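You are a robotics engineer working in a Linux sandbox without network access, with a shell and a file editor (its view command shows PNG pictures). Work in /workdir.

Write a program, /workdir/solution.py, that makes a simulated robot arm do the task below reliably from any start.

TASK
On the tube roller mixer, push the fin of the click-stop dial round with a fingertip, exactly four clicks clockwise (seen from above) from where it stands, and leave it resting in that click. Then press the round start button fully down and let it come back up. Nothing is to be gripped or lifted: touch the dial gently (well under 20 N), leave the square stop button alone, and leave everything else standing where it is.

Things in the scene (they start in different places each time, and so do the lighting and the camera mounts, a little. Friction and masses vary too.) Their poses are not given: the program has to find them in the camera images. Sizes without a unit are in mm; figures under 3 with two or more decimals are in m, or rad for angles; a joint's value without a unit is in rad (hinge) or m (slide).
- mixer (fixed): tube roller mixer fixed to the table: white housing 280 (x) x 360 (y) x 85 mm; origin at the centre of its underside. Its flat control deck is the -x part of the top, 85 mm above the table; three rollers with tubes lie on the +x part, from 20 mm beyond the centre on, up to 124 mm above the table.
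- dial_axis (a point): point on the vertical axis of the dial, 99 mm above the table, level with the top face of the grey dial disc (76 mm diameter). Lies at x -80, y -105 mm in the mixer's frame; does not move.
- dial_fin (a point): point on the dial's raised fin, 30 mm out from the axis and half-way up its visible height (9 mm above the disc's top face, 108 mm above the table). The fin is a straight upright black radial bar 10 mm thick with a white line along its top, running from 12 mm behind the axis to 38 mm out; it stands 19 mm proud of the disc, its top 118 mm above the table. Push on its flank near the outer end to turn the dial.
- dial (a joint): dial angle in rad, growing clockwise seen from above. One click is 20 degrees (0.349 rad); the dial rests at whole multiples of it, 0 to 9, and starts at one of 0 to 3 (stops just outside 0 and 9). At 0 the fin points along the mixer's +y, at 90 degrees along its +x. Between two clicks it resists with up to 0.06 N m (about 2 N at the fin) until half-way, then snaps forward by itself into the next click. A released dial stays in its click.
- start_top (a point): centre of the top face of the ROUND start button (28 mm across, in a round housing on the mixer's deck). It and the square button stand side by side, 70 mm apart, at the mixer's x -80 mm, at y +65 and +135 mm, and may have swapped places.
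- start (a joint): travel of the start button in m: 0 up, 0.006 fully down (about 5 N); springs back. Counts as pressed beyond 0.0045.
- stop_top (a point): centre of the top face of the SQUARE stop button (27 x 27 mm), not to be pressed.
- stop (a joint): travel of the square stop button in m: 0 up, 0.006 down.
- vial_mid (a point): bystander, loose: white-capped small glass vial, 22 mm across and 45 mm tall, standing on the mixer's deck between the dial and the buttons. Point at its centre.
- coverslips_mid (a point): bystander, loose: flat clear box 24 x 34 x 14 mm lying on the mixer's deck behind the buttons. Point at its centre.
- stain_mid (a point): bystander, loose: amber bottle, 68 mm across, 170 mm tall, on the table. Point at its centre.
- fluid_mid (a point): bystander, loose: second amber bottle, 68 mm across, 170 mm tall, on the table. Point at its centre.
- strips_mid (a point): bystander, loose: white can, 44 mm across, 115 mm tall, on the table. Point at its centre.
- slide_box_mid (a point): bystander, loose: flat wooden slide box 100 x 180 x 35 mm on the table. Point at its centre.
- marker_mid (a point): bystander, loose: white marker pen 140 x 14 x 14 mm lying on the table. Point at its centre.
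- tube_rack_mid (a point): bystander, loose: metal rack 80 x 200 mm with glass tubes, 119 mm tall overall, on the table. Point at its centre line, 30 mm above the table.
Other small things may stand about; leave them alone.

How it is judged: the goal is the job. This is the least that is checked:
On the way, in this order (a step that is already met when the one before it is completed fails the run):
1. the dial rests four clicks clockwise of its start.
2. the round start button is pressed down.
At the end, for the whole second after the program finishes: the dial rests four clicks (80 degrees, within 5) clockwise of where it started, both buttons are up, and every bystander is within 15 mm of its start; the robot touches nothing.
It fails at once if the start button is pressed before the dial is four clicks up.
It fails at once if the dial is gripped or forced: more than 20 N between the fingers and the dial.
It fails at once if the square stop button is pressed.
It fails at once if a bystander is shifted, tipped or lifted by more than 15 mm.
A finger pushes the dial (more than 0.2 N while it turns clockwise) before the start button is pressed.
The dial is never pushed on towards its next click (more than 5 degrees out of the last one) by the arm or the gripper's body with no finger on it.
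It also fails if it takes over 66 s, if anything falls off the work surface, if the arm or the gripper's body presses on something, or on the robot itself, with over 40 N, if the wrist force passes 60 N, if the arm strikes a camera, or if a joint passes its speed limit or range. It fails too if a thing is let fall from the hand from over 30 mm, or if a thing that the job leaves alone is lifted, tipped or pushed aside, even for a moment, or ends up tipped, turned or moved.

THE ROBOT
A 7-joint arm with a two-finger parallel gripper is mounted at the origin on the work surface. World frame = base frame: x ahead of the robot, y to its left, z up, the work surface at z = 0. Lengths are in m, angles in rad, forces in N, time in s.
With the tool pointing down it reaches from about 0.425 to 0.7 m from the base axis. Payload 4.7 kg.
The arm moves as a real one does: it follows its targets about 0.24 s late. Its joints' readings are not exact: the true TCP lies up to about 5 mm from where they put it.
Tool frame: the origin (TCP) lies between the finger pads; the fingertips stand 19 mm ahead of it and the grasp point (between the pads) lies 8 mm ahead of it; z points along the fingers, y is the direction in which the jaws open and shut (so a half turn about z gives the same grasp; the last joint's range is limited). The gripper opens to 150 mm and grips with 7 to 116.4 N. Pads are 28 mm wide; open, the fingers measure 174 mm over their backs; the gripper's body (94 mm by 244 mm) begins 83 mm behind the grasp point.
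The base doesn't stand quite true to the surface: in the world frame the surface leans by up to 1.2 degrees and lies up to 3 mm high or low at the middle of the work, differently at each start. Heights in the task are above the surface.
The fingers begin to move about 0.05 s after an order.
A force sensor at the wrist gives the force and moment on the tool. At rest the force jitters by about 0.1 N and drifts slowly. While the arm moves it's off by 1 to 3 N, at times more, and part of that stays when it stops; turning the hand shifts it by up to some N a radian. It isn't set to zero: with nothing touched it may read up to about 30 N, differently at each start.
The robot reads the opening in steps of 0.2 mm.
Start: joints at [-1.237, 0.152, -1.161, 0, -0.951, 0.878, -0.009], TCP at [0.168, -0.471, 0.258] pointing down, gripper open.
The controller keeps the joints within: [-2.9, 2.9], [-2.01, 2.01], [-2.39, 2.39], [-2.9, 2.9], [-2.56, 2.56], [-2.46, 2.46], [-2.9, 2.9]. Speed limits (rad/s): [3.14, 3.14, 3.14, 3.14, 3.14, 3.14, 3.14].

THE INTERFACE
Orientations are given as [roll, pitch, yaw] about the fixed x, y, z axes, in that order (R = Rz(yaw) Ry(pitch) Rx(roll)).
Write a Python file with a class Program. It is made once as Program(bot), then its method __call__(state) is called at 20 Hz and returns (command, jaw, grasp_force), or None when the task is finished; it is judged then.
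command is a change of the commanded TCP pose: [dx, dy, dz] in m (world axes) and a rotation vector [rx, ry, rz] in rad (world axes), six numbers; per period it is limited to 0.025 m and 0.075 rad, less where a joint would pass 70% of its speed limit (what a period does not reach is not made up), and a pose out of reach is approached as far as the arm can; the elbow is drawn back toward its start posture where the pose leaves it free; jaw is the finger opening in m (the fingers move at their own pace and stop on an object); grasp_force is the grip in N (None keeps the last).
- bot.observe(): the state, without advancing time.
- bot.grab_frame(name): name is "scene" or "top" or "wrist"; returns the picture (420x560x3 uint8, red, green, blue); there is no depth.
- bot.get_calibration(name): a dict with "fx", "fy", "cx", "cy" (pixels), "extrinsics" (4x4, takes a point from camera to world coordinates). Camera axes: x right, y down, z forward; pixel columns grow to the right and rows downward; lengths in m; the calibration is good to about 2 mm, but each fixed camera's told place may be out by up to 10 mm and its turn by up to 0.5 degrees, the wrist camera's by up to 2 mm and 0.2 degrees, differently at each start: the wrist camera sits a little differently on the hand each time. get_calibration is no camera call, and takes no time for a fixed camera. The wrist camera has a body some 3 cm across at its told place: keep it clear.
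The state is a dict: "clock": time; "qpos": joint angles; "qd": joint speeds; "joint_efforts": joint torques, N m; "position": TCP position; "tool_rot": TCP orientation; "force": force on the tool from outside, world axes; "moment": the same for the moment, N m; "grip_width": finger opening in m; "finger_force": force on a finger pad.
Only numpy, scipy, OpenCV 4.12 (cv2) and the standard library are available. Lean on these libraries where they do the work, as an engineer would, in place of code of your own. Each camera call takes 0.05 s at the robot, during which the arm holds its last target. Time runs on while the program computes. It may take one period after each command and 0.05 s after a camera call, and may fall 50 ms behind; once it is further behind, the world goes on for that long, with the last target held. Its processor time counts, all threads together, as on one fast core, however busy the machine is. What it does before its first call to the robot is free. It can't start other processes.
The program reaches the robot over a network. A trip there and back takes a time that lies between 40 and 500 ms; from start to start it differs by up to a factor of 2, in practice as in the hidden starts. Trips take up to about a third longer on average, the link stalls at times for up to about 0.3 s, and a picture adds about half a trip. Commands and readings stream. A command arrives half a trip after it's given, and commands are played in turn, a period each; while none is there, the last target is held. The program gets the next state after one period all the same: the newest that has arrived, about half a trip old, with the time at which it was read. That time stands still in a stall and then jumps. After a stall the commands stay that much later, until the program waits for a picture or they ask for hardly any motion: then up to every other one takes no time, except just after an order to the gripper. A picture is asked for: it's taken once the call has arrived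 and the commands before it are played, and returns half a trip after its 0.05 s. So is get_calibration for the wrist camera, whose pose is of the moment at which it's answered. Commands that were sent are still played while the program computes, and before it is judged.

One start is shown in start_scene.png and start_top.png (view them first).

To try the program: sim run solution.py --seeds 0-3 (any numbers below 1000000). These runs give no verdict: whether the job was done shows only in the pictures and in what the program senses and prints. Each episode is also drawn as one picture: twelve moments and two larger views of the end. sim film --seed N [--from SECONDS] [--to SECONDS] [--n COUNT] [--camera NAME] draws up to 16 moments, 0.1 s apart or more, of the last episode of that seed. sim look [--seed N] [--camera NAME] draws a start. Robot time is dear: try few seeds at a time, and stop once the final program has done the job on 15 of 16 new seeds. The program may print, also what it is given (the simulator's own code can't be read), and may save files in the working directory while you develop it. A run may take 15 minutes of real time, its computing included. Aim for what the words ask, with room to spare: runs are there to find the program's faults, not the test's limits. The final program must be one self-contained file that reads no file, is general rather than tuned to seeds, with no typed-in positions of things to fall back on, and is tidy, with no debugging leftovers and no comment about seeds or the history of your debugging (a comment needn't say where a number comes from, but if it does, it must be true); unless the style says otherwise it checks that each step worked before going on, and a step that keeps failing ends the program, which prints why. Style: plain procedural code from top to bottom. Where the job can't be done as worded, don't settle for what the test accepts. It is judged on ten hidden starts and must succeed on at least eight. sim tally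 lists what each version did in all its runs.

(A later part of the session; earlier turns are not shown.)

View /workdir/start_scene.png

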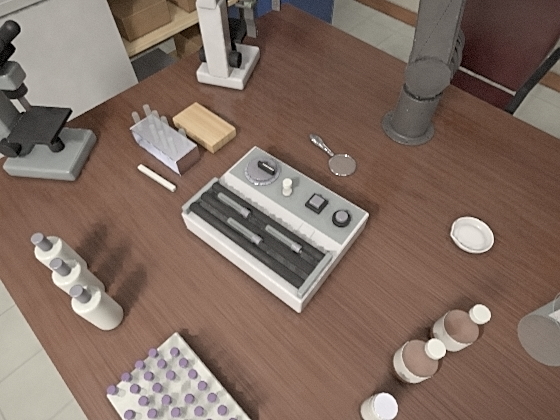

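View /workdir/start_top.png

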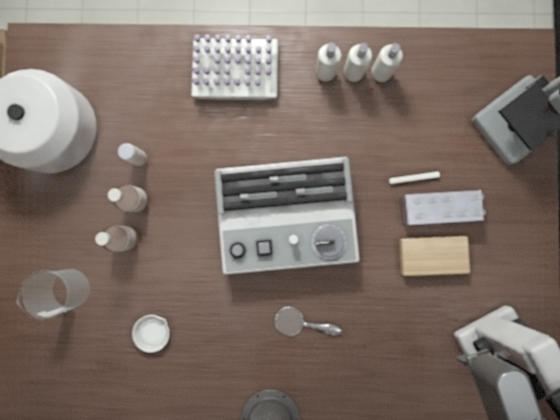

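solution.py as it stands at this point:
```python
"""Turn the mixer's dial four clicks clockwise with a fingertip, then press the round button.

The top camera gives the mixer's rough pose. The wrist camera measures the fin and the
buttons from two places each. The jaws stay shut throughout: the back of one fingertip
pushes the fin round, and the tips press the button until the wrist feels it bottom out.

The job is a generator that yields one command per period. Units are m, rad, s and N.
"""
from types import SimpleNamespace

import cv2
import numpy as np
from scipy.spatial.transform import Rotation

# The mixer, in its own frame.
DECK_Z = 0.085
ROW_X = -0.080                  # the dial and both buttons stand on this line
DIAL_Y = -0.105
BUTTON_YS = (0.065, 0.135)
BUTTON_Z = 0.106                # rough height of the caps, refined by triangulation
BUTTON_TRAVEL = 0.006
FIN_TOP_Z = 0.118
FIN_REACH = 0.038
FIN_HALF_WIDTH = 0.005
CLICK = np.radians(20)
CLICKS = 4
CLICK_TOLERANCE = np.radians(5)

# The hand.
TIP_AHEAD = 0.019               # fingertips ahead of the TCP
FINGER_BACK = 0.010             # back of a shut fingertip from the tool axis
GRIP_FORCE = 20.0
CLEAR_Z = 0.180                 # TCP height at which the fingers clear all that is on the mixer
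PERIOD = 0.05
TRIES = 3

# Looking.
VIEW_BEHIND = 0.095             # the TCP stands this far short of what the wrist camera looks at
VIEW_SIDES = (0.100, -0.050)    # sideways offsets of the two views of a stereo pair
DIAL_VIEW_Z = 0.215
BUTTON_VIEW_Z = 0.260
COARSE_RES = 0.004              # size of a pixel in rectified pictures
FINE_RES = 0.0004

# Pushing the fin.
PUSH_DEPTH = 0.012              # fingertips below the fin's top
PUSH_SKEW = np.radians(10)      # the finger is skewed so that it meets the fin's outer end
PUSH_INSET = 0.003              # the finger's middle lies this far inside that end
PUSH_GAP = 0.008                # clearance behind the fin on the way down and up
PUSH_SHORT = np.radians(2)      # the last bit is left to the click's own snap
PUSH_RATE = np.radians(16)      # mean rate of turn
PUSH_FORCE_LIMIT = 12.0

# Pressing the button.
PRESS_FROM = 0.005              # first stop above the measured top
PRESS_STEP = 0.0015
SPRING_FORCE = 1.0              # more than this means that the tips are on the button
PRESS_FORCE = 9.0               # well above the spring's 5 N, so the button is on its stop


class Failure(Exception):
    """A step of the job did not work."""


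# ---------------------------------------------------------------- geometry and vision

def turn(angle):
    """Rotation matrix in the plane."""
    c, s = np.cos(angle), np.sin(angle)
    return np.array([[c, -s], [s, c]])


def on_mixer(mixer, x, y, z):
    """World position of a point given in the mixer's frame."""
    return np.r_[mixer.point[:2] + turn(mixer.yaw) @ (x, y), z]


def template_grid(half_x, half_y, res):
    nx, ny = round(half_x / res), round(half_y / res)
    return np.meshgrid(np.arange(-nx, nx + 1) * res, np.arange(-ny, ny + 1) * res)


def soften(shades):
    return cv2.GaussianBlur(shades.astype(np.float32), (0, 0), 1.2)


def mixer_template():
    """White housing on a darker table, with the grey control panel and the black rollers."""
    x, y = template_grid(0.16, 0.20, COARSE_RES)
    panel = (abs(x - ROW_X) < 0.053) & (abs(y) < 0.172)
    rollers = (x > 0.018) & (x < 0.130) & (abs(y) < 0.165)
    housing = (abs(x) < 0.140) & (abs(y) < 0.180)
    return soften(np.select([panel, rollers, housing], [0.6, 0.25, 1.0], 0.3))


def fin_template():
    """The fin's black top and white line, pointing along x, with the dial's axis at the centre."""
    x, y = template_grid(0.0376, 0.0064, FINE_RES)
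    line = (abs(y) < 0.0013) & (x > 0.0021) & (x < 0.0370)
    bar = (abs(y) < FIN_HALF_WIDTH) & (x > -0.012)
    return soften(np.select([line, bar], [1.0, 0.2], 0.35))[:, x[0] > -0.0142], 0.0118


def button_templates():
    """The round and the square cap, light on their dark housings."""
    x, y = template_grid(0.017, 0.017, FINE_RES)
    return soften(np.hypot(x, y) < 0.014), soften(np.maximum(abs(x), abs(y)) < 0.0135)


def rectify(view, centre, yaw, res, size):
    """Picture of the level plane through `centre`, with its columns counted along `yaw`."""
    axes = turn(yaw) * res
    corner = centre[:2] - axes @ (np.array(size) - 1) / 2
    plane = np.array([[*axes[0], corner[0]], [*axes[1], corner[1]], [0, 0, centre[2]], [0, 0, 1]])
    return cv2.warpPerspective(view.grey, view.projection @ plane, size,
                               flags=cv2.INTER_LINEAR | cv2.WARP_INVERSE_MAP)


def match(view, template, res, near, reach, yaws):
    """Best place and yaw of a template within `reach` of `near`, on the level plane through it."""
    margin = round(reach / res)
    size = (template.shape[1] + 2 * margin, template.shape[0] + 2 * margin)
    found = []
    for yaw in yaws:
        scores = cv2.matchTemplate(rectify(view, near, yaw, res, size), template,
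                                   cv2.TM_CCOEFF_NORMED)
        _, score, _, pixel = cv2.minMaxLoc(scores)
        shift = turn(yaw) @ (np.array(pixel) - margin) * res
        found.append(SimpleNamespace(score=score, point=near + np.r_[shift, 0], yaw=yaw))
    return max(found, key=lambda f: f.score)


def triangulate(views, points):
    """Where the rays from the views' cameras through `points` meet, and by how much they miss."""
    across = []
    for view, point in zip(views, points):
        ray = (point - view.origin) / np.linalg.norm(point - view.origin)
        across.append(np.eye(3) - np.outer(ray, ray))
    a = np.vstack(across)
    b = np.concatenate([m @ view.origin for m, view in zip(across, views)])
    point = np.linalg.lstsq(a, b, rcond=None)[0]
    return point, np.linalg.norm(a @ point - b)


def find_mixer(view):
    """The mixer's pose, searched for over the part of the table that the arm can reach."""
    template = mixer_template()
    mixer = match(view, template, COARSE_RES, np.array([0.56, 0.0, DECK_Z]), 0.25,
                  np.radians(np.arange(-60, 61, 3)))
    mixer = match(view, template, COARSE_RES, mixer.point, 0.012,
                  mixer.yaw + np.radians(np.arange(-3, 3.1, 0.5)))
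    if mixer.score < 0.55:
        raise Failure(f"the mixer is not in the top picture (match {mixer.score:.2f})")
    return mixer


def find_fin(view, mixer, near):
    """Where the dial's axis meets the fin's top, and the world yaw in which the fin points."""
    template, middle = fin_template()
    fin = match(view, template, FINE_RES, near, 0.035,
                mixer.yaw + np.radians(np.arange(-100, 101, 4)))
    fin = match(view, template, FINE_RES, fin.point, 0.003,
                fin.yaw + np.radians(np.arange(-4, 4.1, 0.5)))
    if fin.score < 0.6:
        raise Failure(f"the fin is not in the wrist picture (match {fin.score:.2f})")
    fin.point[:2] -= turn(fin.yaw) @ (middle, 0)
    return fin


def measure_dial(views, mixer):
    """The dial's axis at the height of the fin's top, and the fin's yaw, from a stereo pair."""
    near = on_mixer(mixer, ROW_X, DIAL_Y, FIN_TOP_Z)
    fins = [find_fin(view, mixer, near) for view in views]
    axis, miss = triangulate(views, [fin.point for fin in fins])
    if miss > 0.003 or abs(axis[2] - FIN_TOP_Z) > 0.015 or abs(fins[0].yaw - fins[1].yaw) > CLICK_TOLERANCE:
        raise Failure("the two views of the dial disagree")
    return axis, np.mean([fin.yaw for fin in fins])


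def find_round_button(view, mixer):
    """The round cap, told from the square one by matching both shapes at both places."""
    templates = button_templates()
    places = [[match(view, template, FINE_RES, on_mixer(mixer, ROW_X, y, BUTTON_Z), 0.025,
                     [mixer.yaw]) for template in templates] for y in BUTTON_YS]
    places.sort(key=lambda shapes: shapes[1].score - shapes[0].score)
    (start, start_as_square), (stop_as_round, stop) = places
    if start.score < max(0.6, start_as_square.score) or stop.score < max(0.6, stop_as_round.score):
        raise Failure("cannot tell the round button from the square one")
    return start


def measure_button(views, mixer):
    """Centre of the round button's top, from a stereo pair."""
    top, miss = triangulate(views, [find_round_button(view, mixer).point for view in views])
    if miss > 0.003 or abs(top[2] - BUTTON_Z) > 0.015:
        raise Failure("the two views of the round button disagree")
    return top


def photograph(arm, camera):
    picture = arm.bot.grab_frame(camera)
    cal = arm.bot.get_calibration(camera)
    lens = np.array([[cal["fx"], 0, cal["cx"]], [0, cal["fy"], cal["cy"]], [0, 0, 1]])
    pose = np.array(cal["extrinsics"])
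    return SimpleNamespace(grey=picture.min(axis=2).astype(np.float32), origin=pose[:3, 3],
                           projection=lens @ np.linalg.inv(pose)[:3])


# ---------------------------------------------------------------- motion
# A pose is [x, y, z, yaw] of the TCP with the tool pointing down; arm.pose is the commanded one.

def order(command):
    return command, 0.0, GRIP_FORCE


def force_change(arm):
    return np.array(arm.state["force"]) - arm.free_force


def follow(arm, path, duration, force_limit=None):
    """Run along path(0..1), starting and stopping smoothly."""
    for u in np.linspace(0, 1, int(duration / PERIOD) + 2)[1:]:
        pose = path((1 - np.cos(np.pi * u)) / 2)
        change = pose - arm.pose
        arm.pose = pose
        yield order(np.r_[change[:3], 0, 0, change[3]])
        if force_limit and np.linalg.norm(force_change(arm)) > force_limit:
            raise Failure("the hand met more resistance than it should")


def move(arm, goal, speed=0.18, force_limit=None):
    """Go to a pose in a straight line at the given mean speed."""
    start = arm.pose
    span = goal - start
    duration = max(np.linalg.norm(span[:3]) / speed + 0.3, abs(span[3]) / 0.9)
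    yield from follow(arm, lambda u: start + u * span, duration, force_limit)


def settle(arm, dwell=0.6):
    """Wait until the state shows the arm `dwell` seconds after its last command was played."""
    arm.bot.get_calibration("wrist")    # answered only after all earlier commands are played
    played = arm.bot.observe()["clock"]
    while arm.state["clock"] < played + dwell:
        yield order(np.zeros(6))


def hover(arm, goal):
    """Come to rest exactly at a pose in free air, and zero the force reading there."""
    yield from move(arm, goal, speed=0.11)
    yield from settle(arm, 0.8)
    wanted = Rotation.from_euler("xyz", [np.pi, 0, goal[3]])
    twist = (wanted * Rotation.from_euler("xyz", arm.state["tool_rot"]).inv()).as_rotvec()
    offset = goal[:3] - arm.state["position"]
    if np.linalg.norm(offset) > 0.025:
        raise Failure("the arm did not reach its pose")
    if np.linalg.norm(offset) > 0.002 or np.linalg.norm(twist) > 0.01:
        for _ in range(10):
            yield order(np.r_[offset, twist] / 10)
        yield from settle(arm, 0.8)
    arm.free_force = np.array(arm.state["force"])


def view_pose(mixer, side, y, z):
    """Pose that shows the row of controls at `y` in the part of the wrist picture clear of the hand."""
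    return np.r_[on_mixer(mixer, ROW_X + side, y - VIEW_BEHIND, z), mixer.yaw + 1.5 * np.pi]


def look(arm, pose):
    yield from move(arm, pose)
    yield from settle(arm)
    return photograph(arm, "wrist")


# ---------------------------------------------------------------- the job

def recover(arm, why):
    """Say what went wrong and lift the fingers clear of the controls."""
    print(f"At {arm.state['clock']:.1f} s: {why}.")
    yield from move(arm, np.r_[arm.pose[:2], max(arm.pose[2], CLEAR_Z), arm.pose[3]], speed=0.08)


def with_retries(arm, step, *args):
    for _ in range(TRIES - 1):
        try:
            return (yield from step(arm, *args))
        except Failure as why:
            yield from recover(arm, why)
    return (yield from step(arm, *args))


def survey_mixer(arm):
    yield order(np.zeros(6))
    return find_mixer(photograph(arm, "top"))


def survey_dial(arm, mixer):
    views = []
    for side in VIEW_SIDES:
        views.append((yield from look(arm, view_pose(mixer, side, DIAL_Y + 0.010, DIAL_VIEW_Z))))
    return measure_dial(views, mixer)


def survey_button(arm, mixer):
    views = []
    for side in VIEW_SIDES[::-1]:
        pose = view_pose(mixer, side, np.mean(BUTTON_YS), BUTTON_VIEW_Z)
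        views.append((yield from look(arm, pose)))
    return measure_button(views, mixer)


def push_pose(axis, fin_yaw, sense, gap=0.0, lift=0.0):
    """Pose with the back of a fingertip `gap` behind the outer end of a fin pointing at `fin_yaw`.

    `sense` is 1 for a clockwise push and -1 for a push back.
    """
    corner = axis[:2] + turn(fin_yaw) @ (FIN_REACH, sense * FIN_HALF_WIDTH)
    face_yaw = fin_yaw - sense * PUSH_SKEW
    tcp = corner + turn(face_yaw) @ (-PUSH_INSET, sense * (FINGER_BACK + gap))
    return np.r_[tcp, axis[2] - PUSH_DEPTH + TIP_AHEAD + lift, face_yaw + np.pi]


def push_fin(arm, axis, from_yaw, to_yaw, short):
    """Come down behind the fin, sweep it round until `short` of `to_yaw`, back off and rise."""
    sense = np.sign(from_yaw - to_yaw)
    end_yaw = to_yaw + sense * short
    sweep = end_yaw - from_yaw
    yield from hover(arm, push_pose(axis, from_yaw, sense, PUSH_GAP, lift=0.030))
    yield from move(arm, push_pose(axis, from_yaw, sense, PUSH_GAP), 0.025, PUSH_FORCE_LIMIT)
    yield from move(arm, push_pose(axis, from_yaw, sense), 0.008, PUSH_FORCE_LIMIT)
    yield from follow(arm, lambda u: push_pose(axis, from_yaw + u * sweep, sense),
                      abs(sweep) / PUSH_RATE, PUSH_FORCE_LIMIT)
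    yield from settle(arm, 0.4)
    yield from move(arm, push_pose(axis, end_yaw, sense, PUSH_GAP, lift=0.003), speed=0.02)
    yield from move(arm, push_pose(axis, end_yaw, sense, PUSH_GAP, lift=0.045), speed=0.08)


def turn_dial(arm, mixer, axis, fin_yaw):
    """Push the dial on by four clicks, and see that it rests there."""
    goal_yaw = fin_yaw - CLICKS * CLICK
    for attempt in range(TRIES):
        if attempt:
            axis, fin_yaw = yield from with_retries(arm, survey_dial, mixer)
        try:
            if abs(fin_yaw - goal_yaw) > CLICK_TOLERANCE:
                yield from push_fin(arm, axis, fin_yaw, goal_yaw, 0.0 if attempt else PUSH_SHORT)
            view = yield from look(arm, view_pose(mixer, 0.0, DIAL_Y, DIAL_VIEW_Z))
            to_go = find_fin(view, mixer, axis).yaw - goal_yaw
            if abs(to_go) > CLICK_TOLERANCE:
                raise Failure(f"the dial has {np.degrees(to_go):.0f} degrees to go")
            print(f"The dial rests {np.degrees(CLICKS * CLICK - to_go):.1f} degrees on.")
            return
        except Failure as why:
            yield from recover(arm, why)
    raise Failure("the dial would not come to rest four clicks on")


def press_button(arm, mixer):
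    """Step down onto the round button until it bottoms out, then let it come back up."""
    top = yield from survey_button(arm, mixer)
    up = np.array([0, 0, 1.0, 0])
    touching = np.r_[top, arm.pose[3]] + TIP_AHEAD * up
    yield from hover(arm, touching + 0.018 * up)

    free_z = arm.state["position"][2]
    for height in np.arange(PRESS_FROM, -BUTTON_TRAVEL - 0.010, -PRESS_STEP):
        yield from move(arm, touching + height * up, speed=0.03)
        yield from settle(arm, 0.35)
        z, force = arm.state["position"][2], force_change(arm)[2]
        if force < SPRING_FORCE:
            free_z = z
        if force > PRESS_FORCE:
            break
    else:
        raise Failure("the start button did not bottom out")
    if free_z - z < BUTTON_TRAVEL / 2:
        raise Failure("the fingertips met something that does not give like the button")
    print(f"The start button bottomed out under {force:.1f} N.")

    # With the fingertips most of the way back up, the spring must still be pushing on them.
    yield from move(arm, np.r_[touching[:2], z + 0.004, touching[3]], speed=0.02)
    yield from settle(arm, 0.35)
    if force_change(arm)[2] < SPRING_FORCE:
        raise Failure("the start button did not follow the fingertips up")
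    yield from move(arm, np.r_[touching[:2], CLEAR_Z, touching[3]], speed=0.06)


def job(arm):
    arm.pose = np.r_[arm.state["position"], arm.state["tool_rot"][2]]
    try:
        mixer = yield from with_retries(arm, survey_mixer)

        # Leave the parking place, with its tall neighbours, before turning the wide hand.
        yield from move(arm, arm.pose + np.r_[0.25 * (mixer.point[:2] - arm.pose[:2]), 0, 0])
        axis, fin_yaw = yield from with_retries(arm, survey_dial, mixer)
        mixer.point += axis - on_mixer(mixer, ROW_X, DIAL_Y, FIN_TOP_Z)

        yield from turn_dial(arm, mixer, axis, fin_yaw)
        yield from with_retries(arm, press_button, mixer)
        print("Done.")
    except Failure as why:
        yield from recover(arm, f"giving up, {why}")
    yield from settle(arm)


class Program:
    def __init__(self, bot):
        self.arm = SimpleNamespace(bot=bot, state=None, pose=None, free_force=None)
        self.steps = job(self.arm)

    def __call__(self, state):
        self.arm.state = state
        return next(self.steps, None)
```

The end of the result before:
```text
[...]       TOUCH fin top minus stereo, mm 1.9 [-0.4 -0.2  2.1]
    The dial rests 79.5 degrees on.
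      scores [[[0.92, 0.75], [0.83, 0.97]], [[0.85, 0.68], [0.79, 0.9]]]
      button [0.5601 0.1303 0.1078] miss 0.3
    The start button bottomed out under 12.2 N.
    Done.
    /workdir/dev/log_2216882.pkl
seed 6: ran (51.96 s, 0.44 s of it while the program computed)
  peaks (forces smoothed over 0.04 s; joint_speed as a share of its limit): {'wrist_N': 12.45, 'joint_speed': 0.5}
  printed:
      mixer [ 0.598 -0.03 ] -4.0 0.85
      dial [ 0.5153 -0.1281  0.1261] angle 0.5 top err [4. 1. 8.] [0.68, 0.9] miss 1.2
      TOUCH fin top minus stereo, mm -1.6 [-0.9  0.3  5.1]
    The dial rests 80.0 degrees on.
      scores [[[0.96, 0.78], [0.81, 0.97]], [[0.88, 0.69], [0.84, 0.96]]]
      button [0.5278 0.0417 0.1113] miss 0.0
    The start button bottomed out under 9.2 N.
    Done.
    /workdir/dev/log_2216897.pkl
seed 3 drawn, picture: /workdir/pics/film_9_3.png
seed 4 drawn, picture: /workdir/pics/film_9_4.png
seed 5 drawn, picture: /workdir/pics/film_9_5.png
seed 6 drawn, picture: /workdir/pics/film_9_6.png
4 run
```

```bash
cd /workdir; cat > dev/t2.py <<'E'
import sys;sys.path.insert(0,'.')
from solution import *
import pickle,glob,os
np.set_printoptions(precision=1,suppress=True,linewidth=170)
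rows=[]
for f in sys.argv[1:]:
    log,V=pickle.load(open(f,'rb'));V=[SimpleNamespace(**v[2]) for v in V]
    m=find_mixer(V[0]);row=[]
    axis,fy=measure_dial(V[1:3],m)
    for v in V[1:4]:
        fi=find_fin(v,m,on_mixer(m,ROW_X,DIAL_Y,FIN_TOP_Z))
        im=rectify(v,fi.point,fi.yaw,.0003,(330,240));
        for x in (-.012,0.0021,.037): cv2.line(im,(round(164.5+x/.0003),95),(round(164.5+x/.0003),102),255)
        cv2.putText(im,'%.2f'%fi.score,(5,20),0,.6,255);row.append(im)
    m.point+=axis-on_mixer(m,ROW_X,DIAL_Y,FIN_TOP_Z)
    for v in V[4:6]:
        b=find_round_button(v,m);im=rectify(v,b.point,m.yaw,.0003,(240,240));cv2.circle(im,(120,120),47,255,1);row.append(im)
    top=measure_button(V[4:6],m)
    zs=[st['position'][2] for st,p,n in log if 'press_button' in n]
    zp=[st['position'][2] for st,p,n in log if 'push_fin' in n]
    print(f,'button touch-stereo',round((min(zs)+.006-.019-top[2])*1000,1),'dip',round((min(zp)-(axis[2]-PUSH_DEPTH+TIP_AHEAD))*1000,1))
    rows.append(np.hstack(row))
cv2.imwrite('m.png',np.vstack(rows).astype(np.uint8))
E
python3 dev/t2.py dev/log_2215*.pkl dev/log_2216*.pkl
```

View /workdir/m.png

```text
dev/log_2215299.pkl button touch-stereo 3.9 dip -3.6
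dev/log_2215303.pkl button touch-stereo 3.2 dip -3.2
dev/log_2216866.pkl button touch-stereo 4.3 dip -2.9
dev/log_2216867.pkl button touch-stereo 7.8 dip -1.8
dev/log_2216882.pkl button touch-stereo 4.8 dip -3.2
dev/log_2216897.pkl button touch-stereo 2.6 dip -2.8
```

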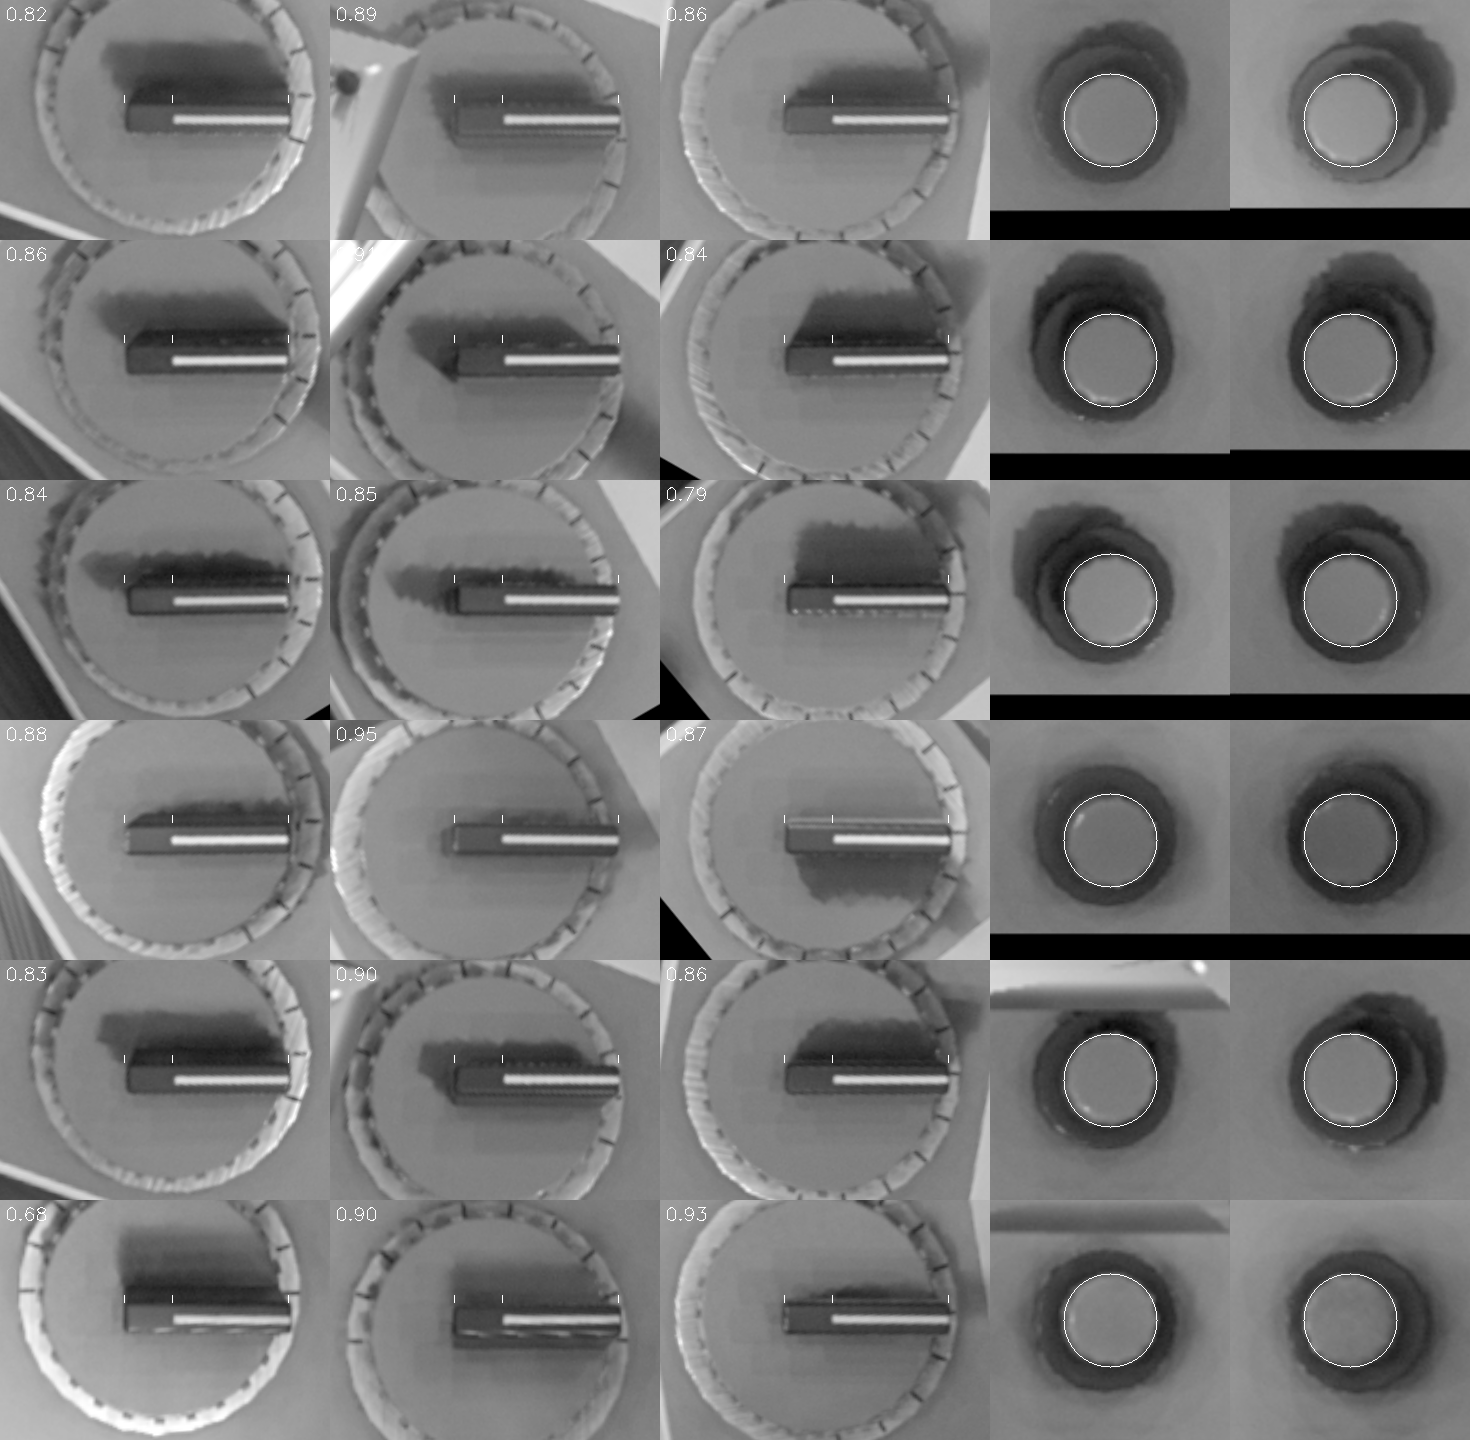

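```bash
cd /workdir; python3 - <<'E'
s=open('solution.py').read()
i=s.index("def fin_template");j=s.index("def button_templates")
s=s[:i]+'''def fin_template():
    """The white line on the fin's black top, pointing along x; centred FIN_MIDDLE out from the axis."""
    x, y = template_grid(0.0236, 0.0040, FINE_RES)
    return soften((abs(y) < 0.0013) & (x + FIN_MIDDLE > 0.0021))


'''+s[j:]
s=s.replace("template, middle = fin_template()","template = fin_template()").replace("(middle, 0)","(FIN_MIDDLE, 0)")
s=s.replace("FIN_HALF_WIDTH = 0.005\n","FIN_MIDDLE = 0.013\nFIN_HALF_WIDTH = 0.005\n")
open('solution.py','w').write(s)
E
cat > dev/t3.py <<'E'
import sys;sys.path.insert(0,'.')
from solution import *
import pickle
np.set_printoptions(precision=4,suppress=True,linewidth=170)
rows=[]
for f in sys.argv[1:]:
    log,V=pickle.load(open(f,'rb'));V=[SimpleNamespace(**v[2]) for v in V]
    m=find_mixer(V[0]);near=on_mixer(m,ROW_X,DIAL_Y,FIN_TOP_Z)
    axis,fy=measure_dial(V[1:3],m)
    out=[]
    for v in V[1:4]:
        fi=find_fin(v,m,near)
        ys=[y for y in m.yaw+np.radians(np.arange(-100,101,4)) if abs(y-fi.yaw)>.3]
        out.append((round(fi.score,2),round(match(v,fin_template(),FINE_RES,near,.035,ys).score,2),round(float(np.degrees(fy-fi.yaw)),1)))
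    print(f,axis,out)
    im=np.full((130,1100,3),255,np.uint8);pts=[]
    for st,p,n in log:
        if 'push_fin' in n and st['position'][2]<axis[2]+.014:
            face=st['tool_rot'][2]-np.pi;nrm=turn(face)@(0,1)
            d=(st['position'][:2]-axis[:2])@nrm-FINGER_BACK
            ang=face+np.arcsin(d/np.hypot(.038,.005))-np.arctan2(5,38)
            a=(np.degrees(fy-ang)+180)%360-180
            pts.append((a,st['force']@np.r_[nrm,0]))
    pts=np.array(pts);pts=pts[:pts[:,0].argmax()+8];pts[:,1]-=np.polyval(np.polyfit(*pts.T,2),pts[:,0])
    for a in range(0,81,10): cv2.line(im,(150+a*10,0),(150+a*10,130),(0,0,255) if a%20 else (200,200,200))
    cv2.polylines(im,[np.c_[150+pts[:,0]*10,65-pts[:,1]*25].astype(np.int32)],False,(0,0,0));rows.append(im)
cv2.imwrite('m.png',np.vstack(rows))
E
python3 dev/t3.py dev/log_2215*.pkl dev/log_2216*.pkl
```

View /workdir/m.png

```text
dev/log_2215299.pkl [ 0.5501 -0.042   0.1219] [(0.97, 0.55, 0.2), (0.96, 0.51, -0.2), (0.97, 0.54, 80.3)]
dev/log_2215303.pkl [ 0.4681 -0.1225  0.1183] [(0.97, 0.47, -0.2), (0.98, 0.41, 0.2), (0.96, 0.51, 80.8)]
dev/log_2216866.pkl [ 0.4747 -0.1572  0.1168] [(0.96, 0.54, 0.2), (0.97, 0.44, -0.3), (0.91, 0.43, 79.8)]
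dev/log_2216867.pkl [ 0.5438 -0.0796  0.1235] [(0.96, 0.67, 0.5), (0.97, 0.47, -0.5), (0.95, 0.57, 79.5)]
dev/log_2216882.pkl [ 0.5387 -0.039   0.1188] [(0.98, 0.59, -0.5), (0.97, 0.49, 0.5), (0.97, 0.59, 80.0)]
dev/log_2216897.pkl [ 0.5155 -0.1277  0.1259] [(0.9, 0.73, 0.2), (0.94, 0.75, -0.3), (0.97, 0.42, 80.2)]
```

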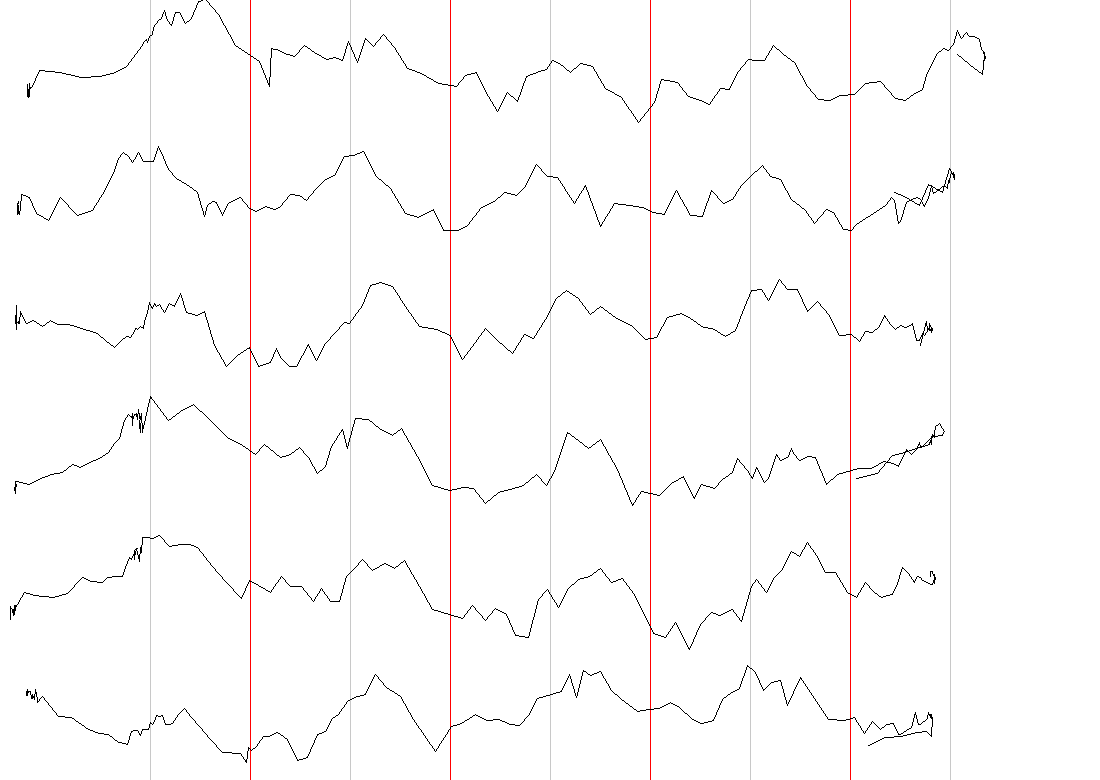

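```bash
cd /workdir; python3 - <<'E'
s=open('solution.py').read()
s=s.replace("FINGER_BACK = 0.010","FINGER_BACK = 0.012").replace("PUSH_DEPTH = 0.012","PUSH_DEPTH = 0.010").replace("fin.score < 0.6","fin.score < 0.75")
s=s.replace("BUTTON_VIEW_Z = 0.260","BUTTON_VIEW_Z = 0.270").replace("PRESS_FROM = 0.005","PRESS_FROM = 0.006")
s=s.replace('''"""The white line on the fin's black top, pointing along x; centred FIN_MIDDLE out from the axis."""''','''"""The white line on the fin's black top, pointing along x, centred on the fin's middle."""''')
s=s.replace('''    if miss > 0.003 or abs(axis[2] - FIN_TOP_Z) > 0.015 or abs(fins[0].yaw - fins[1].yaw) > CLICK_TOLERANCE:
''','''    skew = abs(fins[0].yaw - fins[1].yaw)
    if miss > 0.003 or abs(axis[2] - FIN_TOP_Z) > 0.015 or skew > CLICK_TOLERANCE:
''')
s=s.replace('''"""Pose that shows the row of controls at `y` in the part of the wrist picture clear of the hand."""''','''"""Pose that puts the row of controls, at `y`, where the hand does not hide the picture."""''')
s=s.replace('''"""Pose with the back of a fingertip `gap` behind the outer end of a fin pointing at `fin_yaw`.''','''"""Pose with a fingertip's back `gap` behind the outer end of a fin pointing at `fin_yaw`.''')
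s=s.replace('''def order(command):
''','''def order(command):
    """One period's order to the robot, with the jaws shut."""
''')
open('solution.py','w').write(s)
E
for d in 16 -17; do cat solution.py dev/tail.py > dev/fault.py; echo "PUSH_SHORT=np.radians($d)" >> dev/fault.py; sim run dev/fault.py --seeds $((d>0?7:8)); done
```

```text
seed 7: ran (59.72 s, 0.69 s of it while the program computed)
  peaks (forces smoothed over 0.04 s; joint_speed as a share of its limit): {'wrist_N': 14.59, 'joint_speed': 0.52}
  printed:
      mixer [0.607 0.069] -9.0 0.87
      dial [ 0.5132 -0.021   0.1225] angle 0.0 top err [1. 1. 5.] [0.96, 0.94] miss 0.3
    At 22.9 s: the dial has 19 degrees to go.
      dial [ 0.5135 -0.0214  0.1222] angle 60.2 top err [ 0. -0.  4.] [0.98, 0.98] miss 0.0
    The dial rests 80.0 degrees on.
      scores [[[0.83, 0.96], [0.85, 0.67]], [[0.82, 0.97], [0.91, 0.74]]]
      button [0.5528 0.216  0.1124] miss 0.3
    The start button bottomed out under 11.9 N.
    Done.
    /workdir/dev/log_2218361.pkl
seed 7 drawn, picture: /workdir/pics/film_10_7.png
1 run
seed 8: ran (62.14 s, 0.63 s of it while the program computed)
  peaks (forces smoothed over 0.04 s; joint_speed as a share of its limit): {'wrist_N': 16.63, 'joint_speed': 0.49}
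  printed:
      mixer [0.579 0.084] 9.5 0.85
      dial [ 0.5178 -0.0296  0.1209] angle -0.3 top err [0. 3. 3.] [0.97, 0.97] miss 0.8
    At 26.3 s: the dial has -20 degrees to go.
      dial [ 0.5185 -0.0303  0.1216] angle 99.7 top err [ 1. -1.  4.] [0.94, 0.96] miss 0.4
    The dial rests 79.8 degrees on.
      scores [[[0.93, 0.75], [0.84, 0.98]], [[0.85, 0.68], [0.84, 0.98]]]
      button [0.4884 0.1371 0.1079] miss 0.6
    The start button bottomed out under 14.0 N.
    Done.
    /workdir/dev/log_2218787.pkl
seed 8 drawn, picture: /workdir/pics/film_11_8.png
1 run
```

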